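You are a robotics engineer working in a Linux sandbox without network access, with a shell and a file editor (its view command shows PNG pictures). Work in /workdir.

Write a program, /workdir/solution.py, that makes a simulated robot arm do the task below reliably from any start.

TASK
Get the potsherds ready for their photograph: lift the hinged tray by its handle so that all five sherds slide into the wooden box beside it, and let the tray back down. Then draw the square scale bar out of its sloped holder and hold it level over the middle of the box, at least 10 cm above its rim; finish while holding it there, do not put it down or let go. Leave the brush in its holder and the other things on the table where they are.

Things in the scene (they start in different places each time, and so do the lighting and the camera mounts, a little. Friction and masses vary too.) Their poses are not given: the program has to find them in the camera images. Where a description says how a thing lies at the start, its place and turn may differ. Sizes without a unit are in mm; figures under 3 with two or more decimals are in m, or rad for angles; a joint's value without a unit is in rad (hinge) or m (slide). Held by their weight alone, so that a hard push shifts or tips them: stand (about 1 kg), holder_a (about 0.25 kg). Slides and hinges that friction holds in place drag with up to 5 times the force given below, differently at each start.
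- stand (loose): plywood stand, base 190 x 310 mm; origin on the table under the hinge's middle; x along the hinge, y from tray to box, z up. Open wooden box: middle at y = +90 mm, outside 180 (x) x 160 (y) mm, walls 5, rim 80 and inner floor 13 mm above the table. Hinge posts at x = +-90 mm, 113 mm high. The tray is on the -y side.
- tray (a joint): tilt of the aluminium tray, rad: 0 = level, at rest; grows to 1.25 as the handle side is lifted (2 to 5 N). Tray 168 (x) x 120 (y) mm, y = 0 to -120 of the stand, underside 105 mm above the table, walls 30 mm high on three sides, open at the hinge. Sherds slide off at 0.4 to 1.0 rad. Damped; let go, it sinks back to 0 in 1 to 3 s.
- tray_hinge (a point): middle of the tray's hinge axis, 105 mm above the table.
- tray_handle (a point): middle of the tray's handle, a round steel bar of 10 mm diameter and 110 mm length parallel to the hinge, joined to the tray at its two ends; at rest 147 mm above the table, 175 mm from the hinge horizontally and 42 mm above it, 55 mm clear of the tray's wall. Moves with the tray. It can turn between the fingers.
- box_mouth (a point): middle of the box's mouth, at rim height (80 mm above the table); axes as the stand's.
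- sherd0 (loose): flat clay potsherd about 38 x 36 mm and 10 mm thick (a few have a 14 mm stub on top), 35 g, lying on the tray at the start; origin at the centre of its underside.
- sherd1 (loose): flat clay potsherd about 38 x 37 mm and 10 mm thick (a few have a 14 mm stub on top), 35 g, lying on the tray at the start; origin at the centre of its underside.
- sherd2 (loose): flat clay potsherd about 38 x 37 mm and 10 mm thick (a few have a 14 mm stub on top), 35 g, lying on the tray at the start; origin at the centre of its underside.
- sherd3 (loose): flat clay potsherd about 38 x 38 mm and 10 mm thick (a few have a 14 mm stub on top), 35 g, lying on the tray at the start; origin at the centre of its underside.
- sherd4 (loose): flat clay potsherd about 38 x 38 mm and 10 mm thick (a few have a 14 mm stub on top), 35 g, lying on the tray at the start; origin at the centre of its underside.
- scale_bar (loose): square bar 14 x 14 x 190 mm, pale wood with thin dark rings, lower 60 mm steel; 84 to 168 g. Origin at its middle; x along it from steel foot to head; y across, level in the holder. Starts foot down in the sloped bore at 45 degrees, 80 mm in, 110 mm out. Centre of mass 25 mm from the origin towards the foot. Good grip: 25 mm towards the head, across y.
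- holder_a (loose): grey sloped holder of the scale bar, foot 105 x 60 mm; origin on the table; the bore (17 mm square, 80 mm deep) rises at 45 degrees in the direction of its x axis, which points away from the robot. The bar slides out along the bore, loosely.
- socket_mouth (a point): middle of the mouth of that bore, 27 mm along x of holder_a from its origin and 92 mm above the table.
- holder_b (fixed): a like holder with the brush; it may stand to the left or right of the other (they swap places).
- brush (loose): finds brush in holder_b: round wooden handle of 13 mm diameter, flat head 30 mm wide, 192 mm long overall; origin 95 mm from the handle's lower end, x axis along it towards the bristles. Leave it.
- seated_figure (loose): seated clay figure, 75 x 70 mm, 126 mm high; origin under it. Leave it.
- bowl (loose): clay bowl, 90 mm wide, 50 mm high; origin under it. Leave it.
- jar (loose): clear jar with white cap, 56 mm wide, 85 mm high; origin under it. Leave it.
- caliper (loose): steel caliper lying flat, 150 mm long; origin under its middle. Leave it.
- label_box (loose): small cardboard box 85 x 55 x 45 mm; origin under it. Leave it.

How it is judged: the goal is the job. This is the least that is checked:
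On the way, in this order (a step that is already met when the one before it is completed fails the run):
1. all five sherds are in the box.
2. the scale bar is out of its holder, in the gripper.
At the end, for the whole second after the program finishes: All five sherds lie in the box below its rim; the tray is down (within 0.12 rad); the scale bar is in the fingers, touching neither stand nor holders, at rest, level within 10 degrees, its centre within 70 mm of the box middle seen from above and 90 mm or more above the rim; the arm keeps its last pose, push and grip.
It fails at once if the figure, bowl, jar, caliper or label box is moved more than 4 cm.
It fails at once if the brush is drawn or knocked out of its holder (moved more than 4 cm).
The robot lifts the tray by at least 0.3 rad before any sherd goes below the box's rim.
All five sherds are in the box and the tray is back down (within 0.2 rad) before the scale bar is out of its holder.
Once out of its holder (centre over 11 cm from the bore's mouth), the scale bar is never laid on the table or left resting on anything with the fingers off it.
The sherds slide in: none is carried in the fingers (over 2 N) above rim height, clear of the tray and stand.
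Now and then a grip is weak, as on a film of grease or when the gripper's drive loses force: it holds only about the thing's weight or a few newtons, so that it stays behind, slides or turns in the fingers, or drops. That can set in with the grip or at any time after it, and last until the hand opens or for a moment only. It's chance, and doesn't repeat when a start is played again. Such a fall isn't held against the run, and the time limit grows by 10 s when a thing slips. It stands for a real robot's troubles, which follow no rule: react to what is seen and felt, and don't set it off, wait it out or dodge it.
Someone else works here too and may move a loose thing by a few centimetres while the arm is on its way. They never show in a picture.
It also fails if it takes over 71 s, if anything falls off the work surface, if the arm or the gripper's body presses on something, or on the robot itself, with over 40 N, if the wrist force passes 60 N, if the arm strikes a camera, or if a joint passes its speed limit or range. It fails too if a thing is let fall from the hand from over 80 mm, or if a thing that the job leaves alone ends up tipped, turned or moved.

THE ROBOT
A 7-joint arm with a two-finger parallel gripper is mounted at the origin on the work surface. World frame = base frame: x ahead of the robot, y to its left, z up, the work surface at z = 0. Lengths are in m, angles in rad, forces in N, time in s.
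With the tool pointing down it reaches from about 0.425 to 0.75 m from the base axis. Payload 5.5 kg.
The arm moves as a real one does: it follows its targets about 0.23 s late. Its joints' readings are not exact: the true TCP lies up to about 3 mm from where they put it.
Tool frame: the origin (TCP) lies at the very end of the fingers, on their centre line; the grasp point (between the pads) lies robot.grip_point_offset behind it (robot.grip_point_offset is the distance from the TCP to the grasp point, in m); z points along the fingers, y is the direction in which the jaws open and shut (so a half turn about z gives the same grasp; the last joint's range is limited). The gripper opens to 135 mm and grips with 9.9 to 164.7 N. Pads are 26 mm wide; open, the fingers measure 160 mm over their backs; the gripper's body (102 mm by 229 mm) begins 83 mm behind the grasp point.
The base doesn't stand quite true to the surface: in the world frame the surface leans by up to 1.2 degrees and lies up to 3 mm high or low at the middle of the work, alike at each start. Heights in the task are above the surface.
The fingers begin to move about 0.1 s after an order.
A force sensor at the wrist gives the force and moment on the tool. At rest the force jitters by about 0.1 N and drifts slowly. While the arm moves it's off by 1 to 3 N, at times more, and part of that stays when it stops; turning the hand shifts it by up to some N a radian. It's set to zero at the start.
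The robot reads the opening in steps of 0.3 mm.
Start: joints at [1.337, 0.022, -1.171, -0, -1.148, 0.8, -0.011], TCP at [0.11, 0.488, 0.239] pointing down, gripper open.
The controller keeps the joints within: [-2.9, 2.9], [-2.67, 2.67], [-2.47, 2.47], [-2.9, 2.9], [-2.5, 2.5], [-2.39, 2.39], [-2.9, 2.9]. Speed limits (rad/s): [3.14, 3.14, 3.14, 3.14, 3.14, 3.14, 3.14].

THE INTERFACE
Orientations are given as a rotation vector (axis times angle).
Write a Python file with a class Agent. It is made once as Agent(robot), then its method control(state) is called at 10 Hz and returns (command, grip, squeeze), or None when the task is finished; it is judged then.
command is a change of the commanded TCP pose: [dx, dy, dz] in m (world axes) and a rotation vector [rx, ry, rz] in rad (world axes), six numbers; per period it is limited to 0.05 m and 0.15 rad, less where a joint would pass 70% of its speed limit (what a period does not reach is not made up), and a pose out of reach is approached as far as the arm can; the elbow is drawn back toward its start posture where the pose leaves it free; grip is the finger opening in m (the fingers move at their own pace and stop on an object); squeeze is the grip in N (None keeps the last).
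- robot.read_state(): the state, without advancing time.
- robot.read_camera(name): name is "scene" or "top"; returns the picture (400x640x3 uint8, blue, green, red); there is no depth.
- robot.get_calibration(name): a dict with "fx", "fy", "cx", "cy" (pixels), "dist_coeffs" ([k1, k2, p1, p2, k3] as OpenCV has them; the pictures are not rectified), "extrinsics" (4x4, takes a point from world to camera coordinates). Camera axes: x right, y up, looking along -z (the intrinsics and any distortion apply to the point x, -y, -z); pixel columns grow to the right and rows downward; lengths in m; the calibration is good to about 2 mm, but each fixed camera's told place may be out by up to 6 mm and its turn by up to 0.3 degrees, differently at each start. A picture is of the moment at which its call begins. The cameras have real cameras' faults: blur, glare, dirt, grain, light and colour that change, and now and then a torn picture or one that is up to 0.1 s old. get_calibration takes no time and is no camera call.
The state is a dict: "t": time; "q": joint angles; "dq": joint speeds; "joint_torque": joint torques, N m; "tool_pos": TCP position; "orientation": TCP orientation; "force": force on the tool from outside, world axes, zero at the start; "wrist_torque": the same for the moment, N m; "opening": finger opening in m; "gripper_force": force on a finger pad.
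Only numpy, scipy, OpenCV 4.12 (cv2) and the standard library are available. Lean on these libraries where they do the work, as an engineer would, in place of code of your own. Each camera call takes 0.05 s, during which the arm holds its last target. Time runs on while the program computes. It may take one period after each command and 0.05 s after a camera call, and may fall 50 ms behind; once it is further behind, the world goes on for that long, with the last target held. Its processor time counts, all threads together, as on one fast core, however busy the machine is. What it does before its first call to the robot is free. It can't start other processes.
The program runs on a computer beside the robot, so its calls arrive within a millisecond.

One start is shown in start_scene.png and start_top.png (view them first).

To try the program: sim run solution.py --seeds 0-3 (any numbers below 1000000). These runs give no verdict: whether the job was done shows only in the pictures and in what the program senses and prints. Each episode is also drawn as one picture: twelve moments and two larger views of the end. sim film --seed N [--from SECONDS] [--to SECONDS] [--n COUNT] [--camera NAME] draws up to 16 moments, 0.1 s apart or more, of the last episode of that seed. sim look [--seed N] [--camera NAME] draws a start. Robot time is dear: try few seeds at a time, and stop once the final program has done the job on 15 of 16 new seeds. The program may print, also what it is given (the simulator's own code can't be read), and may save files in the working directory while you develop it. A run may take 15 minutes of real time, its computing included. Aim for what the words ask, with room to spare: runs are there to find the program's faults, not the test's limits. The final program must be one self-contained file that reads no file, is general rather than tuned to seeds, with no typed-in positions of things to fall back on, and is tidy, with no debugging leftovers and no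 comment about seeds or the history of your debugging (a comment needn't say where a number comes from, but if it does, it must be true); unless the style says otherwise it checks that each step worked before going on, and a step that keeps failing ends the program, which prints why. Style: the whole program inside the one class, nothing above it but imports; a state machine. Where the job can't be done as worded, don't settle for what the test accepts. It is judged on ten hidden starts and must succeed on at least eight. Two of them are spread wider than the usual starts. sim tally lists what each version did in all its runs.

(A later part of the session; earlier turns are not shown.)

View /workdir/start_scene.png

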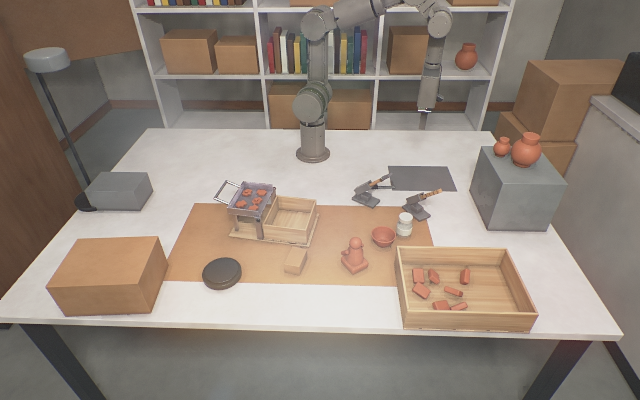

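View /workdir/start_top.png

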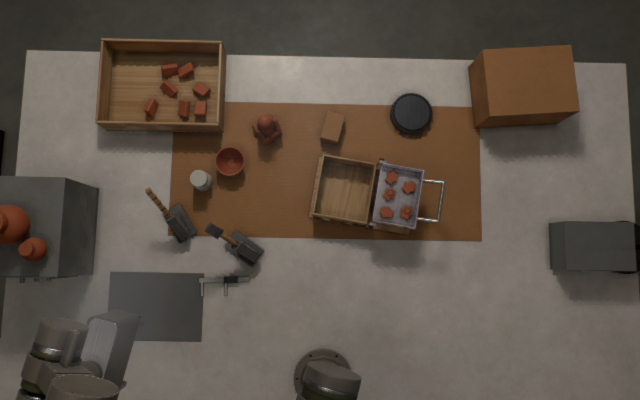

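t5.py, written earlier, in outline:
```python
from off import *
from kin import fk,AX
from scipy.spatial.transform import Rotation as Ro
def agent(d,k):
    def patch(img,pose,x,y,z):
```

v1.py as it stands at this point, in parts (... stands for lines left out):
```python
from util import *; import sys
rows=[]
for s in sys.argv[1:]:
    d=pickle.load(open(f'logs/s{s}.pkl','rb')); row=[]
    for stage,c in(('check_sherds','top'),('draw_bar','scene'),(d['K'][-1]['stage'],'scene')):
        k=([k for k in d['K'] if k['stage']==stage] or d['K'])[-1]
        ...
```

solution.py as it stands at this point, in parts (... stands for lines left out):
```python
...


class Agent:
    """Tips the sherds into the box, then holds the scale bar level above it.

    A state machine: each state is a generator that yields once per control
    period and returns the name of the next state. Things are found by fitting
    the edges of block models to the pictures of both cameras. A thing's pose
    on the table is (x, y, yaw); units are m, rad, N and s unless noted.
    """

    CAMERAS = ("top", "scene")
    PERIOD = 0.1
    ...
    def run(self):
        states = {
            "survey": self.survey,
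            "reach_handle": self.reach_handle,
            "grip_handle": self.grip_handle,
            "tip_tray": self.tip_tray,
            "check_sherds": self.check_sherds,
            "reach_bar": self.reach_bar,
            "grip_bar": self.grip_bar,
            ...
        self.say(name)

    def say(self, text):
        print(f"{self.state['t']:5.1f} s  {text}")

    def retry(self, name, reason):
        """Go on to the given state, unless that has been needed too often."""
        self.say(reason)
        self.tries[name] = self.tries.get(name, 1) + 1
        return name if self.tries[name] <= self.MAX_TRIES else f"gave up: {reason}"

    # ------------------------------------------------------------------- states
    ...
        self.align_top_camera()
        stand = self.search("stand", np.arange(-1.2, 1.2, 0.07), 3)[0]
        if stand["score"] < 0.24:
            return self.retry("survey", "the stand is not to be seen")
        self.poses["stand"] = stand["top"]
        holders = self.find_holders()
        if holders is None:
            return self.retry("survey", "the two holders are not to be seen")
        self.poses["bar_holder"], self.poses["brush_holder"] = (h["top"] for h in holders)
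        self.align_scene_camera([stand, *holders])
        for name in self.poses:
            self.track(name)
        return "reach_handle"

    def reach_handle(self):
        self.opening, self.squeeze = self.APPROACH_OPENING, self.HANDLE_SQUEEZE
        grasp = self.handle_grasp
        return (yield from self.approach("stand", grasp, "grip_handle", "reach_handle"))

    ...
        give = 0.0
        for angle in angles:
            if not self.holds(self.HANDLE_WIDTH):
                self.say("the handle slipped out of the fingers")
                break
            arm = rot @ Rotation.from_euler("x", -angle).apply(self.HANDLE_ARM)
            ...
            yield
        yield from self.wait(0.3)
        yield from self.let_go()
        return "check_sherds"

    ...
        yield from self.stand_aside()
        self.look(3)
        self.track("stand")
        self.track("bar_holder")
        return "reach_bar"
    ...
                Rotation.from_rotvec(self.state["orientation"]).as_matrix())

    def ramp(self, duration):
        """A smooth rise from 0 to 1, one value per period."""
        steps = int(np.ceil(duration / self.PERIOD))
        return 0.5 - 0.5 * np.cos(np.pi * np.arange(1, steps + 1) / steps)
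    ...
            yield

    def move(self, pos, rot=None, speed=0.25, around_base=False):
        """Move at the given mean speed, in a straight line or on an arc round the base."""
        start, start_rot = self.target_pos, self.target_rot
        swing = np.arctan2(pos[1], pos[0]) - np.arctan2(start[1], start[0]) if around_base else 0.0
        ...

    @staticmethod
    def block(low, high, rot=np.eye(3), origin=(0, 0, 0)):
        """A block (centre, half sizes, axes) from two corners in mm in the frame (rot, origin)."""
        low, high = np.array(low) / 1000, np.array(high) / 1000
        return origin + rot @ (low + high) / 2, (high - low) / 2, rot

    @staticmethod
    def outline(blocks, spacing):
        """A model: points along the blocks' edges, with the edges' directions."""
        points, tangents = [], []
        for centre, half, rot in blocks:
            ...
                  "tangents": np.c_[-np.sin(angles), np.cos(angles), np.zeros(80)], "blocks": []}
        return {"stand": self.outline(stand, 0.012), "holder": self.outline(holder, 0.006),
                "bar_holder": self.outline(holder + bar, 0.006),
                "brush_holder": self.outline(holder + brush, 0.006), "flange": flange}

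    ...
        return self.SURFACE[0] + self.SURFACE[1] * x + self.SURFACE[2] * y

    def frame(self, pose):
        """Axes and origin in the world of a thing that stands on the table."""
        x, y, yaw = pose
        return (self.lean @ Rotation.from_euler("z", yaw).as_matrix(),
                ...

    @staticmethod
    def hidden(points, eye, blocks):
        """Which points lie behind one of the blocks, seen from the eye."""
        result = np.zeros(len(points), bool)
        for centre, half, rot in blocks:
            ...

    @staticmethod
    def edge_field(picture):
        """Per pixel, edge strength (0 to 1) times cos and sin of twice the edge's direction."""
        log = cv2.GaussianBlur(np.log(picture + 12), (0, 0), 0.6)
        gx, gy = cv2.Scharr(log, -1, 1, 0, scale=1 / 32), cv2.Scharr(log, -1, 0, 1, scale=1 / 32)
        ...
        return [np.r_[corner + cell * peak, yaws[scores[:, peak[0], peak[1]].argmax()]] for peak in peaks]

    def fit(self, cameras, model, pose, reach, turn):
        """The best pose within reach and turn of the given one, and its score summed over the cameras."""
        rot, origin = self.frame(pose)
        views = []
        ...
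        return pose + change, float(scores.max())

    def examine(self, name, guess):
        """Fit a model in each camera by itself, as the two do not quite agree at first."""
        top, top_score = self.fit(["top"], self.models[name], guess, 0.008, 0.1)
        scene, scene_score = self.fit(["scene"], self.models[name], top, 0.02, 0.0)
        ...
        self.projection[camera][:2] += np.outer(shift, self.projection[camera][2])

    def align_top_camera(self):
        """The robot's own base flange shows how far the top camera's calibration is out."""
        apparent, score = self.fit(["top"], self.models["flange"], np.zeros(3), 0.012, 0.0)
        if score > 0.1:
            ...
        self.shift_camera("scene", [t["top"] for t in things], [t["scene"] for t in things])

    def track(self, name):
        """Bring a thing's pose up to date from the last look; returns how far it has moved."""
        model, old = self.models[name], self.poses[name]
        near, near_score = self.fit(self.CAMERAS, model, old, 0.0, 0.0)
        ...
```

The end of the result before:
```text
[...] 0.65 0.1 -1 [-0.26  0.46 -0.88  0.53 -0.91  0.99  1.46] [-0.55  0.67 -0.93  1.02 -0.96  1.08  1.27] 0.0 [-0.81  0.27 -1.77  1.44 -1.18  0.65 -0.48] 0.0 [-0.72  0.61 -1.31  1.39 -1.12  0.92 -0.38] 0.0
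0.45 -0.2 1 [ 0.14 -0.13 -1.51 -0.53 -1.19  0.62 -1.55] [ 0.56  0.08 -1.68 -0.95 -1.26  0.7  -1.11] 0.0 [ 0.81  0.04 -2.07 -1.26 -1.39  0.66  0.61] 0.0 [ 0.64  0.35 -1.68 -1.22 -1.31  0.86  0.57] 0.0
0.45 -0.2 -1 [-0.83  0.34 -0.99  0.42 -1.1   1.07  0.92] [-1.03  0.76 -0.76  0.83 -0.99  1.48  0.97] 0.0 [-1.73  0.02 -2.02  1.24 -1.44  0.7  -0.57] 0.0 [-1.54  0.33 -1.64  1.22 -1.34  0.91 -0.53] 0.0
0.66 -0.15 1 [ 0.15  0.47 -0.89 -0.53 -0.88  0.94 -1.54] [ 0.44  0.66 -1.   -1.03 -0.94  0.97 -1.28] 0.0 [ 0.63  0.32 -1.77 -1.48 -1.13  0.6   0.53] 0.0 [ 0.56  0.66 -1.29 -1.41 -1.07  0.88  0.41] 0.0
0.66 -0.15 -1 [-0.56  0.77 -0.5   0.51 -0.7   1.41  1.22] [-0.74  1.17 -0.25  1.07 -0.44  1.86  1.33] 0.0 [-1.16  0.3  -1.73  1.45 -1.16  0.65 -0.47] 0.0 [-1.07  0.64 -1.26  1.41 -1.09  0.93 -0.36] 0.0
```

```bash
cd /workdir; cat > solution.py <<'E'
import itertools

import cv2
import numpy as np
from scipy import ndimage
from scipy.spatial.transform import Rotation


class Agent:
    """Tips the sherds into the box, then holds the scale bar level above it.

    A state machine: each state is a generator that yields once per control
    period and returns the name of the next state. Things are found by fitting
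    the edges of block models to the pictures of both cameras. A pose on the
    table is (x, y, yaw), a frame is (axes, origin). Units are m, rad, N and s,
    but block models are written in mm.
    """

    CAMERAS = ("top", "scene")
    PERIOD = 0.1
    MAX_RETRIES = 3
    UP = np.array([0.0, 0.0, 1.0])

    # The work surface, z = a + b x + c y in the world frame, measured by touch.
    SURFACE = (-0.0118, 0.0158, 0.0064)
    TRAVEL_HEIGHT = 0.26
    CARRY_HEIGHT = 0.31     # even a bar that hangs from the fingers clears the brush

    # The stand, in its own frame.
    HINGE = np.array([0.0, 0.0, 0.105])
    HANDLE_ARM = np.array([0.0, -0.175, 0.042])
    BOX_MOUTH = np.array([0.0, 0.09, 0.08])
    HANDLE_WIDTH = 0.010
    TRAY_TILT = 1.15
    RELEASE_TILT = 0.08     # the handle rolls in the fingers, so the tray sinks the last bit alone
    SHERD_AREA = 0.0009

    # The holder, in its own frame, and the scale bar.
    MOUTH = np.array([0.027, 0.0, 0.092])
    BORE = Rotation.from_euler("y", -np.pi / 4).as_matrix()
    BAR_MIDDLE = MOUTH + 0.015 * BORE[:, 0]
    BAR_WIDTH = 0.014
    BAR_GRIP = 0.025        # from the bar's middle towards its head
    BAR_BALANCE = -0.025
    GRIP_LEAN = 0.26        # upright enough for the gripper's body to clear the brush
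    DRAW_LENGTH = 0.105
    SHOW_HEIGHT = 0.15      # of the bar above the box's rim

    OPEN = 0.054
    HANDLE_SQUEEZE = 25.0
    BAR_SQUEEZE = 80.0
    FEEBLE_GRIP = 8.0

    def __init__(self, robot):
        cv2.setNumThreads(1)
        self.robot = robot
        self.lean = Rotation.align_vectors(
            [[-self.SURFACE[1], -self.SURFACE[2], 1]], [self.UP])[0].as_matrix()
        self.models = self.build_models()
        self.projection, self.eye = {}, {}
        for camera in self.CAMERAS:
            cal = robot.get_calibration(camera)
            lens = np.array([[cal["fx"], 0, -cal["cx"]], [0, -cal["fy"], -cal["cy"]], [0, 0, -1]])
            self.projection[camera] = lens @ cal["extrinsics"][:3]
            self.eye[camera] = np.linalg.inv(cal["extrinsics"])[:3, 3]

        self.state = robot.read_state()
        self.target_rot, self.target_pos = self.commanded = self.tool_frame()
        self.opening, self.squeeze = self.OPEN, self.HANDLE_SQUEEZE
        self.pictures, self.edges = {}, {}
        self.edges_before = None    # the view with the arm aside and the bar in its holder
        self.poses = {}
        self.clay_level = None
        self.loose_bar = None       # frame of a dropped bar in the world
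        self.held_bar = None        # frame of the bar in the tool's frame
        self.retries = {}
        self.machine = self.run()

    # ------------------------------------------------------------ state machine

    def control(self, state):
        self.state = state
        if next(self.machine, "finished") == "finished":
            return None
        (rot, pos), self.commanded = self.commanded, (self.target_rot, self.target_pos)
        turn = Rotation.from_matrix(self.target_rot @ rot.T).as_rotvec()
        return np.r_[self.target_pos - pos, turn], self.opening, self.squeeze

    def run(self):
        states = {state.__name__: state for state in (
            self.survey, self.reach_handle, self.grip_handle, self.tip_tray, self.check_sherds,
            self.reach_bar, self.grip_bar, self.draw_bar, self.carry_bar, self.level_bar,
            self.cradle_bar, self.find_bar, self.pick_up_bar)}
        name = "survey"
        while name in states:
            self.say(name)
            name = yield from states[name]()
        self.say(name)

    def say(self, text):
        print(f"{self.state['t']:5.1f} s  {text}")

    def retry(self, name, reason):
        """The given state, or the end if the same thing has gone wrong too often."""
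        self.say(reason)
        self.retries[reason] = self.retries.get(reason, 0) + 1
        return name if self.retries[reason] <= self.MAX_RETRIES else f"gave up: {reason}"

    # --------------------------------------------------------- states: the tray

    def survey(self):
        yield
        self.look(3)
        self.align_top_camera()
        stand = max((self.examine("stand", guess) for guess in
                     self.sweep(self.edges["top"], "stand", np.arange(-1.2, 1.2, 0.07), 3)),
                    key=lambda found: found["score"])
        if stand["score"] < 0.24:
            return self.retry("survey", "the stand is not to be seen")
        self.poses["stand"] = stand["top"]
        holders = self.find_holders()
        if holders is None:
            return self.retry("survey", "the two holders are not to be seen")
        self.poses["bar_holder"], self.poses["brush_holder"] = (found["top"] for found in holders)
        self.shift_camera("scene", *([found[camera] for found in (stand, *holders)]
                                     for camera in self.CAMERAS))
        metal, clay = np.percentile(self.redness("tray"), [30, 90])
        self.clay_level = metal + 0.6 * (clay - metal)
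        return "reach_handle"

    def reach_handle(self):
        self.squeeze = self.HANDLE_SQUEEZE
        if not (yield from self.approach("stand", self.handle_grasp)):
            return self.retry("reach_handle", "the stand has been moved")
        return "grip_handle"

    def grip_handle(self):
        if (yield from self.close_on(self.HANDLE_WIDTH, self.HANDLE_SQUEEZE)):
            return "tip_tray"
        yield from self.let_go()
        return self.retry("reach_handle", "no firm grip on the handle")

    def tip_tray(self):
        """Lead the handle up its arc and down again, giving way to forces along the radius."""
        start, rest_force = self.target_pos, self.state["force"]
        rot, _ = self.frame(self.poses["stand"])
        raising = np.r_[self.TRAY_TILT * self.ramp(3.8), np.full(8, self.TRAY_TILT)]
        lowering = self.TRAY_TILT - (self.TRAY_TILT - self.RELEASE_TILT) * self.ramp(2.8)
        give, steps = 0.0, 0
        for angle in np.r_[raising, lowering]:
            if not self.holds(self.HANDLE_WIDTH):
                break
            arm = rot @ self.turn("x", -angle) @ self.HANDLE_ARM
            outward = arm / np.linalg.norm(arm)
            push = (self.state["force"] - rest_force) @ outward
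            give += 1.5e-5 * (push - np.clip(push, -3, 3))
            self.target_pos = start + arm - rot @ self.HANDLE_ARM + give * outward
            steps += 1
            yield
        yield from self.wait(0.2)
        yield from self.let_go()
        if steps >= len(raising):
            return "check_sherds"
        if not (yield from self.await_tray()):
            return "gave up: the tray does not sink back"
        return self.retry("reach_handle", "the handle slipped out of the fingers")

    def check_sherds(self):
        yield from self.stand_aside()
        if not (yield from self.await_tray()):
            return "gave up: the tray does not sink back"
        clay = {part: self.clay_area(part) / self.SHERD_AREA for part in ("tray", "lip", "box")}
        self.say("clay seen, in sherds: " + ", ".join(f"{part} {n:.1f}" for part, n in clay.items()))
        if clay["tray"] + clay["lip"] > 0.25 or clay["box"] < 1.5:
            return self.retry("reach_handle", "not all sherds are in the box")
        self.track("bar_holder")
        self.edges_before = dict(self.edges)
        return "reach_bar"

    # ---------------------------------------------------- states: the scale bar

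    def reach_bar(self):
        if not (yield from self.approach("bar_holder", self.bar_grasp)):
            return self.retry("reach_bar", "the bar's holder has been moved")
        return "grip_bar"

    def grip_bar(self):
        if (yield from self.close_on(self.BAR_WIDTH, self.BAR_SQUEEZE)):
            self.note_held_bar(self.holstered_bar())
            return "draw_bar"
        yield from self.let_go()
        return self.retry("reach_bar", "no firm grip on the scale bar")

    def draw_bar(self):
        start, along = self.target_pos, self.holstered_bar()[0][:, 0]

        def feeble():
            return self.holds(self.BAR_WIDTH) and self.state["gripper_force"] < self.FEEBLE_GRIP

        for _ in self.move(start + self.DRAW_LENGTH * along, speed=0.06):
            yield
            if feeble() and (self.target_pos - start) @ along < 0.07:
                yield from self.only_while(feeble, self.move(start, speed=0.06))
                yield from self.wait(0.3)
                yield from self.let_go()
                return self.retry("reach_bar", "the grip on the scale bar gave way")
        yield from self.wait(0.3)
        if not self.holds(self.BAR_WIDTH):
            return self.lost_bar()
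        # A bar that slid in the fingers still has its foot in the bore.
        seen = self.measure_held_bar(0.1)
        lag = (self.held_bar[1] - seen[1]) @ self.held_bar[0][:, 0] if seen else 0.0
        if lag > 0.012:
            self.say(f"the bar has slid {1000 * lag:.0f} mm in the fingers")
            yield from self.move(self.target_pos + lag * along, speed=0.06)
        return "carry_bar"

    def carry_bar(self):
        tool, pos = self.show_frame()
        for way, rot in ((self.target_pos, None), (pos, tool)):
            if not (yield from self.carry(np.r_[way[:2], self.CARRY_HEIGHT], rot, 0.2)):
                return self.lost_bar()
        return "level_bar"

    def level_bar(self):
        """Measure the bar in the fingers and correct the hand, until two looks running are good."""
        good_looks, turns = 0, 0
        for _ in range(7):
            if not (yield from self.carry_to_rest()):
                return self.lost_bar()
            seen = self.measure_held_bar(2.2)
            if seen is None:
                self.say("the bar is not to be seen in the fingers")
                continue
            self.held_bar = seen
            self.track("stand")
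            slope, aside, height = self.bar_placing()
            self.say(f"bar: slope {np.degrees(slope):.1f} deg, {1000 * aside:.0f} mm off the "
                     f"box's middle, {1000 * height:.0f} mm above the rim")
            if abs(slope) < 0.06 and aside < 0.025 and abs(height - self.SHOW_HEIGHT) < 0.025:
                good_looks += 1
                if good_looks == 2:
                    return "done"
                continue
            good_looks, turns = 0, turns + (abs(slope) > 0.15)
            tool, pos = self.show_frame()
            if turns > 1 or tool[2, 2] > -0.5:
                break
            for way, rot in ((np.r_[pos[:2], self.target_pos[2]], tool), (pos, None)):
                if not (yield from self.carry(way, rot, 0.1)):
                    return self.lost_bar()
        return "cradle_bar"

    def cradle_bar(self):
        """For a bar that turns in the fingers: with one jaw below it, it lies level at any turn."""
        rot, origin = self.frame(self.poses["stand"])
        mouth = origin + rot @ self.BOX_MOUTH
        side = self.hand_side()
        heading = np.arctan2(mouth[1], mouth[0]) - side * 1.1
        tool = self.pointing_down(heading, np.pi / 2) @ self.turn("z", -side * np.pi / 2)
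        pos = self.tcp(np.r_[mouth[:2], self.CARRY_HEIGHT + 0.03], tool)
        for way, rot in ((np.r_[self.target_pos[:2], pos[2]], None), (pos, tool)):
            if not (yield from self.carry(way, rot, 0.1)):
                return self.lost_bar()
        if not (yield from self.carry_to_rest()):
            return self.lost_bar()
        seen = self.measure_held_bar(2.2)
        if seen is not None:
            pos = self.tcp(np.r_[mouth[:2], pos[2]], tool)
            pos = (pos + np.r_[mouth[:2] - (tool @ seen[1])[:2], pos[2]]) / 2
            if not ((yield from self.carry(pos, None, 0.05)) and (yield from self.carry_to_rest())):
                return self.lost_bar()
        return "done"

    def lost_bar(self):
        return self.retry("find_bar", "the scale bar slipped out of the fingers")

    def find_bar(self):
        yield from self.let_go()
        yield from self.stand_aside()
        self.look(3)
        self.track("stand")
        self.track("bar_holder")
        score, self.loose_bar = self.search_loose_bar()
        if score > 0.25:
            return "pick_up_bar"
        if self.bar_is_holstered():
            return "reach_bar"
        return self.retry("find_bar", "the scale bar is not to be seen")

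    def pick_up_bar(self):
        grasp = self.loose_bar_grasp()
        if grasp is None:
            return "gave up: the scale bar lies where the gripper cannot get at it"
        tool, pos = grasp
        self.opening = 0.04
        above = pos - tool[:, 2] * (self.TRAVEL_HEIGHT - pos[2]) / -tool[2, 2]
        yield from self.travel(above, tool)
        yield from self.move(pos - 0.03 * tool[:, 2], speed=0.15)
        yield from self.settle()
        rest_force = self.state["force"]
        free = yield from self.only_while(lambda: np.linalg.norm(self.state["force"] - rest_force) < 6,
                                          self.move(pos, speed=0.015))
        if not free:
            self.target_pos = self.tool_frame()[1] - 0.002 * tool[:, 2]
        if not (yield from self.close_on(self.BAR_WIDTH, self.BAR_SQUEEZE)):
            self.opening = 0.04
            yield from self.wait(0.4)
            yield from self.move(above, speed=0.15)
            return self.retry("find_bar", "no firm grip on the dropped scale bar")
        self.note_held_bar(self.loose_bar)
        if not (yield from self.carry(above, None, 0.12)):
            return self.lost_bar()
        return "carry_bar"

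    # --------------------------------------------------------- grasps and holds

    @staticmethod
    def turn(axes, angles):
        return Rotation.from_euler(axes, angles).as_matrix()

    def pointing_down(self, heading, lean=0.0):
        """Tool axes with the jaws across the heading and the fingers leaning along it."""
        return self.turn("ZY", [heading, np.pi - lean])

    def tcp(self, grasp_point, tool):
        return grasp_point + self.robot.grip_point_offset * tool[:, 2]

    def handle_grasp(self):
        rot, origin = self.frame(self.poses["stand"])
        tool = rot @ self.pointing_down(0.0)
        return tool, self.tcp(origin + rot @ (self.HINGE + self.HANDLE_ARM - 0.004 * self.UP), tool)

    def holstered_bar(self):
        rot, origin = self.frame(self.poses["bar_holder"])
        return rot @ self.BORE, origin + rot @ self.BAR_MIDDLE

    def bar_grasp(self):
        axes, middle = self.holstered_bar()
        tool = self.frame(self.poses["bar_holder"])[0] @ self.pointing_down(0.0, self.GRIP_LEAN)
        return tool, self.tcp(middle + self.BAR_GRIP * axes[:, 0], tool)

    def loose_bar_grasp(self):
        """A grasp on the dropped bar, near its centre of mass and clear of stand and holders."""
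        axes, middle = self.loose_bar
        heading = np.arctan2(axes[1, 0], axes[0, 0])
        if axes[:2, 0] @ middle[:2] < 0:
            heading += np.pi
        things = [self.placed(self.models[name], *self.frame(self.poses[name])) for name in self.poses]
        options = []
        for along, lean in itertools.product(np.arange(-0.075, 0.08, 0.025), (0, -0.3, 0.3, -0.6, 0.6)):
            tool = self.pointing_down(heading, lean)
            pos = self.tcp(middle + along * axes[:, 0], tool)
            hand = self.placed(self.models["open_hand"], tool, pos)
            lift = max(0.0, 0.003 + self.surface_height(*pos[:2]) - (pos[2] - 0.013 * abs(np.sin(lean))))
            room = min(min(self.clearance(hand["points"] + lift * self.UP, thing["blocks"]),
                           self.clearance(thing["points"] - lift * self.UP, hand["blocks"]))
                       for thing in things)
            if room > 0.003 and 0.33 < np.linalg.norm(pos[:2] - 0.4 * tool[:2, 2]) < 0.82:
                merit = min(room, 0.012) - 0.04 * abs(along - self.BAR_BALANCE) - 0.004 * abs(lean)
                options.append((merit, (tool, pos + lift * self.UP)))
        return max(options, key=lambda option: option[0])[1] if options else None

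    def approach(self, thing, grasp):
        """Bring the open fingers round a thing; False if it was seen to move on the way."""
        self.opening = self.OPEN
        tool, pos = grasp()
        yield from self.travel(pos + 0.11 * self.UP, tool)
        for height in (0.06, 0.0, None):
            self.look(2)
            if self.track(thing) > 0.01:
                yield from self.rise()
                return False
            if height is not None:
                tool, pos = grasp()
                yield from self.move(pos + height * self.UP, tool, speed=0.09)
                yield from self.settle()
        return True

    def close_on(self, width, squeeze):
        """Close gently, then squeeze; True if a thing of that width is firmly held."""
        while self.opening > width - 0.005:
            self.opening = max(0.0, self.opening - (0.008 if self.opening > width + 0.02 else 0.004))
            yield
        self.opening, self.squeeze = 0.0, squeeze
        yield from self.wait(0.4)
        return self.holds(width) and self.state["gripper_force"] > self.FEEBLE_GRIP

    def holds(self, width):
        return abs(self.state["opening"] - width) < 0.004

    def let_go(self):
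        self.opening = self.OPEN
        yield from self.wait(0.4)
        yield from self.rise()

    def note_held_bar(self, bar):
        """Remember how a bar, seen in this frame, lies now that the jaws have squared it up."""
        tool, pos = self.tool_frame()
        along = tool.T @ bar[0][:, 0]
        self.held_bar = (self.turn("y", np.arctan2(-along[2], along[0])),
                         tool.T @ (bar[1] - pos) * [1, 0, 1])

    def hand_side(self):
        """+1 or -1: whether the hand's heading is more to the left or to the right."""
        return 1.0 if self.target_rot[0, 1] < 0.5 else -1.0

    def show_frame(self):
        """The tool frame that holds the bar level over the box, side-on to the scene camera."""
        axes, middle = self.held_bar
        lean = (np.arctan2(axes[2, 0], axes[0, 0]) + np.pi / 2) % np.pi - np.pi / 2
        tool = self.pointing_down(self.hand_side() * np.pi / 2, -lean)
        rot, origin = self.frame(self.poses["stand"])
        return tool, origin + rot @ self.BOX_MOUTH + self.SHOW_HEIGHT * self.UP - tool @ middle

    def bar_placing(self):
        """The held bar's slope, and its middle's distance from and height over the box's mouth."""
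        tool, pos = self.tool_frame()
        rot, origin = self.frame(self.poses["stand"])
        offset = pos + tool @ self.held_bar[1] - origin - rot @ self.BOX_MOUTH
        return np.arcsin(tool[2] @ self.held_bar[0][:, 0]), np.linalg.norm(offset[:2]), offset[2]

    # ------------------------------------------------------------------- motion

    def tool_frame(self):
        return Rotation.from_rotvec(self.state["orientation"]).as_matrix(), np.array(self.state["tool_pos"])

    def ramp(self, duration):
        """A smooth rise from 0 to 1, one value per period."""
        steps = int(np.ceil(duration / self.PERIOD))
        return 0.5 - 0.5 * np.cos(np.pi * np.arange(1, steps + 1) / steps)

    def wait(self, duration):
        for _ in range(round(duration / self.PERIOD)):
            yield

    @staticmethod
    def only_while(condition, motion):
        """Run a motion as long as a condition holds; True if it held to the end."""
        for _ in motion:
            yield
            if not condition():
                return False
        return True

    def move(self, pos, rot=None, speed=0.25, around_base=False):
        """Move at the given mean speed, in a straight line or on an arc round the base."""
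        start, start_rot = self.target_pos, self.target_rot
        swing = np.arctan2(pos[1], pos[0]) - np.arctan2(start[1], start[0]) if around_base else 0.0
        unswing = self.turn("z", -swing)
        rot = start_rot if rot is None else rot
        turn = Rotation.from_matrix(unswing @ rot @ start_rot.T).as_rotvec()
        angle = max(np.linalg.norm(turn), Rotation.from_matrix(rot @ start_rot.T).magnitude(), abs(swing))
        for share in self.ramp(max(np.linalg.norm(pos - start) / speed, angle / 0.7, 0.2)):
            swung = self.turn("z", share * swing)
            self.target_pos = swung @ (start + share * (unswing @ pos - start))
            self.target_rot = swung @ Rotation.from_rotvec(share * turn).as_matrix() @ start_rot
            yield

    def settle(self):
        """Wait for the arm to stop, and make up for commands that the controller cut short."""
        rot, pos = self.target_rot, self.target_pos
        for _ in range(2):
            yield from self.wait(0.3)
            yield from self.only_while(lambda: np.abs(self.state["dq"]).max() > 0.03, self.wait(0.8))
            at_rot, at = self.tool_frame()
            if np.linalg.norm(pos - at) < 0.007 and Rotation.from_matrix(rot @ at_rot.T).magnitude() < 0.03:
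                return
            self.target_rot, self.target_pos = self.commanded = at_rot, at
            yield from self.move(pos, rot, speed=0.1)

    def carry(self, pos, rot, speed):
        return (yield from self.only_while(lambda: self.holds(self.BAR_WIDTH), self.move(pos, rot, speed)))

    def carry_to_rest(self):
        return (yield from self.only_while(lambda: self.holds(self.BAR_WIDTH), self.settle()))

    def rise(self):
        if self.target_pos[2] < self.TRAVEL_HEIGHT - 0.03:
            yield from self.move(np.r_[self.target_pos[:2], self.TRAVEL_HEIGHT - 0.02], speed=0.2)

    def travel(self, pos, rot):
        yield from self.move(pos, rot, speed=0.3, around_base=True)
        yield from self.settle()

    def stand_aside(self):
        """Swing the arm past the tray's handle, out of the top camera's view of the work."""
        _, handle = self.handle_grasp()
        heading = np.arctan2(handle[1], handle[0]) - 0.45
        pos = np.array([0.5 * np.cos(heading), 0.5 * np.sin(heading), self.TRAVEL_HEIGHT])
        yield from self.travel(pos, self.pointing_down(heading))

    # ------------------------------------------------------------------- models

    @staticmethod
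    def block(low, high, rot=np.eye(3), origin=(0, 0, 0)):
        """A block (centre, half sizes, axes) from two corners in mm in the frame (rot, origin)."""
        low, high = np.array(low) / 1000, np.array(high) / 1000
        return origin + rot @ (low + high) / 2, (high - low) / 2, rot

    @staticmethod
    def outline(blocks, spacing):
        """A model: points along the blocks' edges, with the edges' directions."""
        points, tangents = [], []
        for centre, half, rot in blocks:
            for axis, u, v in itertools.product(range(3), (-1, 1), (-1, 1)):
                count = round(2 * half[axis] / spacing)
                for k in range(count):
                    points.append(centre + rot @ (np.roll([(2 * k + 1) / count - 1, u, v], axis) * half))
                    tangents.append(rot[:, axis])
        return {"points": np.array(points), "tangents": np.array(tangents), "blocks": blocks}

    @staticmethod
    def placed(model, rot, origin):
        return {"points": origin + model["points"] @ rot.T, "tangents": model["tangents"] @ rot.T,
                "blocks": [(origin + rot @ centre, half, rot @ axes) for centre, half, axes in model["blocks"]]}

    def build_models(self):
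        block = self.block
        strut = self.turn("x", -0.4), self.HINGE + self.HANDLE_ARM
        box = [block((-95, -135, 0), (95, 175, 8)), block((-85, 15, 8), (85, 165, 13)),
               block((-90, 10, 8), (90, 15, 80)), block((-90, 165, 8), (90, 170, 80))]
        tray = [block((-84, -120, 105), (84, 0, 108)), block((-84, -120, 105), (84, -117, 135)),
                block((-55, -179, 143), (55, -171, 151))]
        for side in (-1, 1):
            box += [block((87.5 * side - 2.5, 10, 8), (87.5 * side + 2.5, 170, 80)),
                    block((90 * side - 5, -15, 8), (90 * side + 5, 5, 113))]
            tray += [block((82.5 * side - 1.5, -120, 105), (82.5 * side + 1.5, 0, 135)),
                     block((55 * side - 4, 0, -4), (55 * side + 4, 58, 4), *strut)]

        bore = self.BORE, self.MOUTH
        holder = [block((-42.5, -30, 0), (62.5, 30, 11)), block((-20, -13, 11), (28, 13, 33)),
                  block((-83, -13.5, -13.5), (0, 13.5, 13.5), *bore)]
        stub = [block((0, -7, -7), (110, 7, 7), *bore)]
        brush = [block((0, -6, -4), (62, 6, 4), *bore), block((62, -15, -4), (112, 15, 4), *bore)]
        bar = [block((-95, -7, -7), (-35, 7, 7)), block((-35, -7, -7), (95, 7, 7))]
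        bar += [block((x - 2, -7, -7), (x + 2, 7, 7)) for x in range(-24, 90, 22)]

        body = [block((-51, -115, -230), (51, 115, -94))]
        shut, apart = ([block((-13, -gap - 13, -94), (13, -gap, 0)), block((-13, gap, -94), (13, gap + 13, 0))]
                       for gap in (7, 20))

        angles = np.linspace(-2.1, 2.1, 80)
        flange = {"points": np.c_[0.086 * np.cos(angles), 0.086 * np.sin(angles), np.full(80, 0.012)],
                  "tangents": np.c_[-np.sin(angles), np.cos(angles), np.zeros(80)], "blocks": []}
        coarse = {"stand": box + tray, "tray": tray, "open_hand": body + apart, "shut_hand": body + shut}
        fine = {"holder": holder, "bar_holder": holder + stub, "brush_holder": holder + brush, "bar": bar}
        models = {name: self.outline(blocks, 0.012) for name, blocks in coarse.items()}
        models.update({name: self.outline(blocks, 0.006) for name, blocks in fine.items()})
        models.update(flange=flange, lying_bar=self.placed(models["bar"], np.eye(3), 0.007 * self.UP))
        return models

    def surface_height(self, x, y):
        return self.SURFACE[0] + self.SURFACE[1] * x + self.SURFACE[2] * y

    def frame(self, pose):
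        """Axes and origin in the world of a thing that stands on the table."""
        x, y, yaw = pose
        return self.lean @ self.turn("z", yaw), np.array([x, y, self.surface_height(x, y)])

    @staticmethod
    def hidden(points, eye, blocks):
        """Which points lie behind one of the blocks, seen from the eye."""
        if not blocks:
            return np.zeros(len(points), bool)
        centres, halves, axes = map(np.array, zip(*blocks))
        starts, rays = (points - centres[:, None]) @ axes, (eye - points) @ axes + 1e-9
        halves = halves[:, None] - 0.0004
        a, b = (-halves - starts) / rays, (halves - starts) / rays
        return (np.maximum(np.minimum(a, b).max(2), 0) < np.maximum(a, b).min(2)).any(0)

    @staticmethod
    def clearance(points, blocks):
        return min(np.linalg.norm(np.maximum(np.abs((points - centre) @ axes) - half, 0), axis=1).min()
                   for centre, half, axes in blocks)

    # --------------------------------------------------------- vision: matching

    def look(self, count):
        for camera in self.CAMERAS:
            shots = [self.robot.read_camera(camera) for _ in range(count)]
            self.pictures[camera] = np.mean(shots, axis=0, dtype=np.float32)
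            self.edges[camera] = self.edge_field(self.pictures[camera])

    @staticmethod
    def edge_field(picture):
        """Per pixel, edge strength (0 to 1) times cos and sin of twice the edge's direction."""
        log = cv2.GaussianBlur(np.log(picture + 12), (0, 0), 0.6)
        gx, gy = cv2.Scharr(log, -1, 1, 0, scale=1 / 32), cv2.Scharr(log, -1, 0, 1, scale=1 / 32)
        xx, yy, xy = (cv2.transform(a, np.ones((1, 3))) for a in (gx * gx, gy * gy, gx * gy))
        size = np.sqrt(xx + yy) + 1e-6
        weight = 1 / (size * (size + 0.05 + 1.5 * cv2.GaussianBlur(size, (0, 0), 3)))
        field = cv2.merge([(yy - xx) * weight, -2 * xy * weight])
        return field - 0.7 * cv2.GaussianBlur(field, (0, 0), 3)

    def project(self, camera, points):
        pixels = points @ self.projection[camera][:, :3].T + self.projection[camera][:, 3]
        return pixels[..., :2] / pixels[..., 2:]

    @staticmethod
    def sample(image, pixels):
        return cv2.remap(image, pixels.astype(np.float32), None, cv2.INTER_LINEAR)

    @staticmethod
    def grid(*values):
        return np.stack(np.meshgrid(*values), -1).reshape(-1, len(values))

    def expected_edges(self, camera, points, tangents):
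        """The edge field that model points should show, weighted by their length in the picture."""
        along = self.project(camera, points + 0.002 * tangents) - self.project(camera, points)
        angle, length = 2 * np.arctan2(along[:, 1], along[:, 0]), np.linalg.norm(along, axis=1)
        return (np.c_[np.cos(angle), np.sin(angle)] * (length / length.sum())[:, None]).astype(np.float32)

    def matcher(self, fields, model, motions, blockers=()):
        """A function that scores small changes of a placed model against the cameras' edge fields.

        motions(points) gives the points' displacement for a unit of each kind of change.
        """
        views = []
        for camera, field in fields.items():
            seen = ~self.hidden(model["points"], self.eye[camera], model["blocks"])
            points = model["points"][seen]
            pixels = self.project(camera, points)
            slopes = [(self.project(camera, points + 1e-4 * m) - pixels).ravel() / 1e-4 for m in motions(points)]
            wanted = self.expected_edges(camera, points, model["tangents"][seen])
            wanted[self.hidden(points, self.eye[camera], blockers)] = 0
            views.append((field, np.float32(pixels), np.float32(slopes), wanted.ravel()))

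        def score(changes):
            changes = np.float32(changes)
            return sum(self.sample(field, pixels + (changes @ slopes).reshape(len(changes), -1, 2))
                       .reshape(len(changes), -1) @ wanted for field, pixels, slopes, wanted in views)
        return score

    def sweep(self, field, name, yaws, count):
        """The most promising poses of a model over the whole work area, in the top camera's field."""
        model = self.models[name]
        cell, margin, layer, corner, nx, ny = 0.005, 48, 0.02, np.array([0.2, -0.65]), 135, 260
        gx, gy = np.meshgrid(corner[0] + cell * np.arange(-margin, nx + margin),
                             corner[1] + cell * np.arange(-margin, ny + margin), indexing="ij")
        seen = ~self.hidden(model["points"], 1.5 * self.UP, model["blocks"])
        seen &= np.abs(model["tangents"][:, 2]) < 0.9
        points, tangents = model["points"][seen][::2], model["tangents"][seen][::2]
        field = cv2.GaussianBlur(field, (0, 0), 1.0)
        levels = np.round(points[:, 2] / layer).astype(int)
        plans = {k: cv2.split(self.sample(field, self.project(
            "top", np.dstack([gx, gy, self.surface_height(gx, gy) + k * layer])))) for k in set(levels)}
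        scores = np.zeros((len(yaws), nx, ny), np.float32)
        for score, yaw in zip(scores, yaws):
            rot, origin = self.frame((0.5, 0.0, yaw))
            offsets = points @ rot.T
            wanted = self.expected_edges("top", origin + offsets, tangents @ rot.T)
            cells = np.round(offsets[:, :2] / cell).astype(int) + margin
            for (i, j), level, weights in zip(cells, levels, wanted):
                for plan, weight in zip(plans[level], weights):
                    score += weight * plan[i:i + nx, j:j + ny]
        best = scores.max(0)
        peaks = np.argwhere(best == ndimage.maximum_filter(best, 5))
        peaks = peaks[np.argsort(-best[tuple(peaks.T)])[:count]]
        return [np.r_[corner + cell * peak, yaws[scores[:, peak[0], peak[1]].argmax()]] for peak in peaks]

    def fit(self, cameras, name, pose, reach, turn):
        """The best pose within reach and turn of the given one, and its score summed over the cameras."""
        rot, origin = self.frame(pose)
        score = self.matcher({camera: self.edges[camera] for camera in cameras},
                             self.placed(self.models[name], rot, origin),
                             lambda points: (*np.eye(3)[:2], np.cross(self.UP, points - origin)))
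        radius = np.linalg.norm(self.models[name]["points"][:, :2], axis=1).mean()
        step = 0.004 * np.array([1, 1, 1 / radius])
        counts, change = np.ceil(np.array([reach, reach, turn]) / step), np.zeros(3)
        for _ in range(4):
            changes = change + step * self.grid(*[np.arange(-n, n + 1) for n in counts])
            scores = score(changes)
            change, step, counts = changes[scores.argmax()], step / 2, (2, 2, 2)
        return pose + change, float(scores.max())

    def best_frame(self, fields, name, frames, shifts, blockers=()):
        """(score, frame) of the best of some frames, each tried with the shifts along its own axes."""
        results = []
        for rot, origin in frames:
            scores = self.matcher(fields, self.placed(self.models[name], rot, origin),
                                  lambda _: rot.T, blockers)(shifts)
            results.append((float(scores.max()), (rot, origin + rot @ shifts[scores.argmax()])))
        return max(results, key=lambda result: result[0])

    # -------------------------------------------------- vision: stand and holders

    def shift_camera(self, camera, true_poses, apparent_poses):
        """Correct a camera in which things at the true poses seem to be at the apparent ones."""
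        shift = np.mean([self.project(camera, self.frame(seeming)[1]) - self.project(camera, self.frame(true)[1])
                         for true, seeming in zip(true_poses, apparent_poses)], axis=0)
        self.projection[camera][:2] += np.outer(shift, self.projection[camera][2])

    def align_top_camera(self):
        """The robot's own base flange shows how far the top camera's calibration is out."""
        apparent, score = self.fit(["top"], "flange", np.zeros(3), 0.012, 0.0)
        if score > 0.1:
            self.shift_camera("top", [np.zeros(3)], [apparent])

    def examine(self, name, guess):
        """Fit a model in each camera by itself, as the two do not quite agree at first."""
        top, top_score = self.fit(["top"], name, guess, 0.008, 0.1)
        scene, scene_score = self.fit(["scene"], name, top, 0.02, 0.0)
        return {"top": top, "scene": scene, "score": top_score + scene_score}

    def colours(self, frame, points):
        """Log blue, green and red in the top picture at points given in a frame."""
        rot, origin = frame
        return np.log(self.sample(self.pictures["top"], self.project("top", origin + points @ rot.T)) + 3)

    def warmth(self, frame, first, last, above):
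        """Median log ratio of red to blue along a frame's x axis: high for wood, low for grey."""
        colours = self.colours(frame, np.linspace([first, 0, above], [last, 0, above], 12)[None])
        return float(np.median(colours[..., 2] - colours[..., 0]))

    def find_holders(self):
        """The holder of the scale bar, whose head is wooden, and that of the brush; or None."""
        def bore(pose):
            rot, origin = self.frame(pose)
            return rot @ self.BORE, origin + rot @ self.MOUTH

        stand_rot, stand_origin = self.frame(self.poses["stand"])
        options = {"bar_holder": [], "brush_holder": []}
        for guess in self.sweep(self.edges["top"], "holder", np.arange(-1.0, 1.9, 0.12), 60):
            on_stand = (np.abs((self.frame(guess)[1] - stand_origin) @ stand_rot)[:2] < (0.11, 0.19)).all()
            sleeve = self.warmth(bore(guess), -0.07, -0.01, 0.0135)
            if on_stand or self.warmth(bore(guess), 0.01, 0.05, 0.006) < sleeve + 0.12:
                continue
            for name in options:
                found = self.examine(name, guess)
                found["head"] = self.warmth(bore(found["top"]), 0.07, 0.105, 0.006) - sleeve
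                options[name].append(found)
        pairs = [(bar, brush) for bar, brush in itertools.product(*options.values())
                 if np.linalg.norm(bar["top"][:2] - brush["top"][:2]) > 0.06
                 and bar["head"] > brush["head"] + 0.1 and min(bar["score"], brush["score"]) > 0.22]
        return max(pairs, key=lambda pair: pair[0]["score"] + pair[1]["score"], default=None)

    def track(self, name):
        """Bring a thing's pose up to date from the last look; returns how far it has moved."""
        old = self.poses[name]
        near, near_score = self.fit(self.CAMERAS, name, old, 0.0, 0.0)
        far, _ = self.fit(self.CAMERAS, name, old, 0.052, 0.2)
        far, far_score = self.fit(self.CAMERAS, name, far, 0.004, 0.02)
        self.poses[name] = far if far_score > max(1.15 * near_score, 0.18) else near
        return np.linalg.norm(self.poses[name][:2] - old[:2])

    def await_tray(self):
        """Wait until the tray is seen to be down; False if it stays up."""
        for _ in range(5):
            self.look(3)
            self.track("stand")
            rot, origin = self.frame(self.poses["stand"])
            tilts = [self.turn("x", -angle) for angle in np.arange(0, 1.25, 0.05)]
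            frames = [(rot @ tilt, origin + rot @ (self.HINGE - tilt @ self.HINGE)) for tilt in tilts]
            _, (tray, _) = self.best_frame(self.edges, "tray", frames, np.zeros((1, 3)))
            if Rotation.from_matrix(rot.T @ tray).magnitude() < 0.07:
                return True
            yield from self.wait(0.4)
        return False

    def redness(self, part):
        """How clay-coloured a part of the stand is from above, on a 2 mm grid."""
        half_width, first, last, height = {"tray": (0.078, -0.114, -0.002, 0.112),
                                           "lip": (0.082, 0.002, 0.016, 0.085),
                                           "box": (0.084, 0.016, 0.164, 0.08)}[part]
        xs, ys = np.arange(-half_width, half_width, 0.002), np.arange(first, last, 0.002)
        points = self.grid(xs, ys, [height]).reshape(len(ys), len(xs), 3)
        return cv2.GaussianBlur(self.colours(self.frame(self.poses["stand"]), points) @ [0.5, -1.5, 1.0], (0, 0), 1.5)

    def clay_area(self, part):
        return 0.002 ** 2 * np.count_nonzero(self.redness(part) > self.clay_level)

    # ---------------------------------------------------- vision: the scale bar

    def measure_held_bar(self, swing):
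        """The bar's frame in the tool's frame, turned by up to swing about the jaws' axis; or None."""
        self.state = self.robot.read_state()
        tool, pos = self.tool_frame()
        self.look(2)
        hand = self.placed(self.models["shut_hand"], tool, pos)["blocks"]
        axes, middle = self.held_bar
        pads = -self.robot.grip_point_offset * self.UP
        turns = [self.turn("y", angle) for angle in np.arange(-swing, swing + 0.01, 0.05)]
        frames = [(tool @ turn @ axes, pos + tool @ (pads + turn @ (middle - pads))) for turn in turns]
        shifts = self.grid(np.arange(-0.064, 0.03, 0.004), [0.0], np.arange(-0.009, 0.01, 0.003))
        _, (rot, origin) = self.best_frame(self.edges, "bar", frames, shifts, hand)
        frames = [(rot @ self.turn("y", angle), origin) for angle in np.arange(-0.06, 0.061, 0.01)]
        shifts = self.grid(*[np.arange(-0.0045, 0.005, 0.0015)] * 3)
        score, (rot, origin) = self.best_frame(self.edges, "bar", frames, shifts, hand)
        self.say(f"DBG held {score:.3f} {Rotation.from_matrix(axes.T@tool.T@rot).as_rotvec()[1]:.3f} {axes.T@(tool.T @ (origin - pos)-middle)}")
        return (tool.T @ rot, tool.T @ (origin - pos) * [1, 0, 1]) if score > 0.12 else None

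    def bar_is_holstered(self):
        rot, origin = self.frame(self.poses["bar_holder"])
        sleeve = self.placed(self.models["holder"], rot, origin)["blocks"]
        shifts = self.grid(np.arange(-0.004, 0.04, 0.002), *[(-0.002, 0, 0.002)] * 2)
        score = self.best_frame(self.edges, "bar", [self.holstered_bar()], shifts, sleeve)[0]
        self.say(f"DBG holstered {score:.3f}")
        return score > 0.15

    def search_loose_bar(self):
        """(score, frame) of the bar among the edges that are new since it was in its holder."""
        fields = {camera: self.edges[camera] - self.edges_before[camera] for camera in self.CAMERAS}
        stand = self.placed(self.models["stand"], *self.frame(self.poses["stand"]))["blocks"]
        guesses = self.sweep(fields["top"], "lying_bar", np.arange(0, np.pi, 0.05), 6)
        shifts = self.grid(np.arange(-0.04, 0.041, 0.004), np.arange(-0.004, 0.005, 0.002), [0.0])

        # The top camera gives the line on which the bar lies, the scene camera its height and slope.
        lines = [self.best_frame({"top": fields["top"]}, "lying_bar",
                                 [self.frame((x, y, yaw + turn + flip)) for turn in (-0.03, 0, 0.03)
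                                  for flip in (0, np.pi)], shifts) for x, y, yaw in guesses]
        _, (flat, spot) = max(lines, key=lambda line: line[0])
        if self.warmth((flat, spot), -0.085, -0.045, 0.014) > self.warmth((flat, spot), 0.045, 0.085, 0.014):
            flat = flat @ self.turn("z", np.pi)
        spot = spot + 0.007 * self.UP
        sight = (self.eye["top"] - spot) / (self.eye["top"] - spot)[2]
        frames = []
        for height, rise in itertools.product(np.arange(0, 0.15, 0.01), np.arange(-0.7, 0.71, 0.1)):
            if 0.09 * abs(rise) <= height + 0.004:
                along = flat[:, 0] + rise * sight
                frames.append((self.turn("ZY", [np.arctan2(along[1], along[0]),
                                                -np.arcsin(along[2] / np.linalg.norm(along))]),
                               spot + height * sight))
        shifts = self.grid(np.arange(-0.024, 0.025, 0.004), (-0.002, 0, 0.002), (-0.003, 0, 0.003))
        _, (rot, origin) = self.best_frame(fields, "bar", frames, shifts, stand)
        frames = [(rot @ self.turn("ZY", angles), origin) for angles in self.grid((-0.02, 0, 0.02), np.arange(-0.06, 0.07, 0.03))]
        return self.best_frame(fields, "bar", frames, self.grid(*[np.arange(-0.0045, 0.005, 0.0015)] * 3), stand)
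E
cat > t6.py <<'E'
from t5 import *
import io,contextlib
rng=np.random.default_rng(0)
for s in range(13):
    d=pickle.load(open(f'logs/s{s}.pkl','rb')); K=d['K']
    k=[k for k in K if k['stage']=='check_sherds'][0]; a=agent(d,k); a.look=lambda n:0
    ok=next(iter([0]));g=a.await_tray()
    try: next(g); ok=False
    except StopIteration as e: ok=e.value
    a.track('bar_holder'); print(s,'tray',ok); a.bar_is_holstered()
    for st,sw in(('draw_bar',0.1),('show_bar',2.2)):
        k=[k for k in K if k['stage']==st][0]; a=agent(d,k); a.look=lambda n:0
        tool,pos=a.bar_grasp(); b=a.holstered_bar(); a.held_bar=(a.turn('y',np.arctan2(-(tool.T@b[0])[2,0],(tool.T@b[0])[0,0])),tool.T@(b[1]-pos))
        t=time.process_time(); a.measure_held_bar(sw); t=time.process_time()-t
    a.bar_is_holstered(); print(round(t,2),a.show_frame()[0].ravel(),a.bar_placing())
    out=[]
    for st,n in(('reach_handle','stand'),('reach_bar','bar_holder')):
        for k in [k for k in K if k['stage']==st]:
            a=agent(d,k); a.track(n); true=a.poses[n]; bad=0
            for i in range(8):
                an=rng.uniform(0,6.3); a.poses[n]=true+np.r_[rng.uniform(0.015,0.05)*np.array([np.cos(an),np.sin(an)]),rng.uniform(-.15,.15)]; t=time.process_time(); a.track(n); t=time.process_time()-t; bad+=np.linalg.norm((a.poses[n]-true)[:2])>0.005
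            out.append((int(bad),round(t,2)))
    print('   track',out)
E
export OMP_NUM_THREADS=1 OPENBLAS_NUM_THREADS=1; python3 t6.py
```

```text
0 tray True
 20.5 s  DBG holstered 0.273
 32.8 s  DBG held 0.221 0.000 [ 0.007 -0.001  0.   ]
 37.7 s  DBG held 0.127 -0.090 [-0.03   0.    -0.019]
 37.7 s  DBG holstered -0.003
0.1 [-0.    -1.    -0.    -0.865  0.    -0.502  0.502  0.    -0.865] (np.float64(7.256637788427556e-05), np.float64(0.0002695303129264559), np.float64(0.15060951880526266))
   track [(0, 0.1), (0, 0.1), (0, 0.02), (0, 0.02)]
1 tray True
 21.1 s  DBG holstered 0.228
 31.6 s  DBG held 0.174 -0.070 [-0.     0.003 -0.001]
 35.3 s  DBG held 0.100 -1.860 [ 0.051  0.003 -0.09 ]
 35.3 s  DBG holstered 0.029
0.1 [-0.    -1.    -0.    -0.865  0.    -0.502  0.502  0.    -0.865] (np.float64(-0.0002488009836387423), np.float64(0.0007179943694505364), np.float64(0.15029347991480704))
   track [(0, 0.1), (0, 0.1), (0, 0.02), (0, 0.02)]
2 tray True
 20.9 s  DBG holstered 0.203
 33.0 s  DBG held 0.205 0.000 [ 0.009 -0.003  0.002]
 37.2 s  DBG held 0.217 -0.010 [0.001 0.001 0.   ]
 37.2 s  DBG holstered 0.011
0.1 [-0.    -1.    -0.    -0.865  0.    -0.502  0.502  0.    -0.865] (np.float64(-0.0011731182232861128), np.float64(0.0005562386560139267), np.float64(0.15058566036334747))
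   track [(0, 0.1), (0, 0.1), (0, 0.02), (0, 0.02)]
3 tray True
 19.6 s  DBG holstered 0.236
 29.2 s  DBG held 0.154 -0.010 [ 0.005 -0.002  0.002]
 32.5 s  DBG held 0.207 -0.020 [ 0.     0.001 -0.   ]
 32.5 s  DBG holstered 0.071
0.1 [-0.    -1.    -0.    -0.865  0.    -0.502  0.502  0.    -0.865] (np.float64(0.0008011824021595522), np.float64(0.0006422318744060165), np.float64(0.15072514228351175))
   track [(0, 0.1), (0, 0.1), (0, 0.02), (0, 0.02)]
4 tray True
 20.0 s  DBG holstered 0.231
 30.7 s  DBG held 0.136 0.090 [ 0.024 -0.003 -0.005]
 34.7 s  DBG held 0.187 0.010 [-0.006  0.002  0.   ]
 34.7 s  DBG holstered 0.037
0.1 [-0.    -1.    -0.    -0.865  0.    -0.502  0.502  0.    -0.865] (np.float64(-0.0007628601235022213), np.float64(0.0007718715335626202), np.float64(0.15042816644399615))
   track [(0, 0.1), (0, 0.1), (0, 0.02), (0, 0.02)]
5 tray True
 20.4 s  DBG holstered 0.178
 29.9 s  DBG held 0.161 0.000 [-0.004  0.005 -0.003]
 33.4 s  DBG held 0.135 -0.170 [ 0.001  0.001 -0.013]
 33.4 s  DBG holstered 0.089
0.1 [-0.    -1.    -0.    -0.865  0.    -0.502  0.502  0.    -0.865] (np.float64(-0.0010081310219262943), np.float64(0.0026989365700784947), np.float64(0.1510034004918055))
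   track [(0, 0.11), (0, 0.1), (0, 0.02), (0, 0.02)]
6 tray True
 20.0 s  DBG holstered 0.261
 29.5 s  DBG held 0.142 0.040 [ 0.005  0.004 -0.01 ]
 32.8 s  DBG held 0.215 -0.060 [ 0.     0.001 -0.003]
 32.8 s  DBG holstered -0.006
0.1 [-0.    -1.    -0.    -0.865  0.    -0.502  0.502  0.    -0.865] (np.float64(-0.0010290060381139903), np.float64(0.0009014922474526643), np.float64(0.1506618068635011))
   track [(0, 0.1), (0, 0.1), (0, 0.02), (0, 0.02)]
7 tray True
 20.0 s  DBG holstered 0.168
 29.3 s  DBG held 0.127 0.010 [0.005 0.003 0.002]
 33.1 s  DBG held 0.197 -0.080 [-0.001  0.001 -0.003]
 33.1 s  DBG holstered 0.111
0.1 [-0.    -1.    -0.    -0.865  0.    -0.502  0.502  0.    -0.865] (np.float64(-0.0005802738043212451), np.float64(0.000927972854543481), np.float64(0.15056170864809554))
   track [(0, 0.1), (0, 0.1), (0, 0.02), (0, 0.02)]
8 tray True
 20.1 s  DBG holstered 0.208
 30.9 s  DBG held 0.083 -0.020 [ 0.031 -0.001 -0.003]
 35.1 s  DBG held 0.139 -0.380 [-0.043  0.003 -0.034]
 35.1 s  DBG holstered 0.026
0.11 [-0.    -1.    -0.    -0.865  0.    -0.502  0.502  0.    -0.865] (np.float64(-0.0003993907555821728), np.float64(0.000796286147169392), np.float64(0.15065856900506935))
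   track [(0, 0.1), (0, 0.1), (0, 0.02), (0, 0.02)]
9 tray True
 21.3 s  DBG holstered 0.181
 32.3 s  DBG held 0.194 0.000 [0.008 0.002 0.   ]
 37.1 s  DBG held 0.163 -0.170 [-0.001  0.002 -0.016]
 37.1 s  DBG holstered 0.015
0.09 [-0.    -1.    -0.    -0.865  0.    -0.502  0.502  0.    -0.865] (np.float64(0.0002467515716659487), np.float64(0.0017022689287331627), np.float64(0.15102952069048486))
   track [(0, 0.09), (0, 0.1), (0, 0.02), (0, 0.02)]
10 tray True
 20.0 s  DBG holstered 0.250
 29.6 s  DBG held 0.139 -0.060 [ 0.021 -0.001 -0.003]
 33.0 s  DBG held 0.133 -0.340 [-0.005  0.002 -0.024]
 33.0 s  DBG holstered 0.017
0.1 [-0.    -1.    -0.    -0.865  0.    -0.502  0.502  0.    -0.865] (np.float64(-0.0012093229225943628), np.float64(0.0015678556478149986), np.float64(0.15097161181761118))
   track [(0, 0.1), (0, 0.1), (0, 0.02), (0, 0.02)]
11 tray True
 19.5 s  DBG holstered 0.194
 29.1 s  DBG held 0.162 0.060 [-0.051  0.002 -0.   ]
 32.7 s  DBG held 0.194 -0.260 [-0.059  0.001 -0.035]
 32.7 s  DBG holstered 0.050
0.1 [-0.    -1.    -0.    -0.865  0.    -0.502  0.502  0.    -0.865] (np.float64(-0.000656948679569169), np.float64(0.0003877269499342197), np.float64(0.15052989088282814))
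   track [(0, 0.1), (0, 0.1), (0, 0.02), (0, 0.02)]
12 tray True
 19.7 s  DBG holstered 0.284
 29.7 s  DBG held 0.153 0.010 [ 0.001 -0.001 -0.003]
 33.8 s  DBG held 0.145 -0.230 [-0.021  0.    -0.023]
 33.8 s  DBG holstered 0.077
0.1 [-0.    -1.    -0.    -0.865  0.    -0.502  0.502  0.    -0.865] (np.float64(-0.0010126479756919974), np.float64(0.004247406878416697), np.float64(0.15087226806030385))
   track [(0, 0.1), (0, 0.1), (0, 0.02), (0, 0.02)]
```

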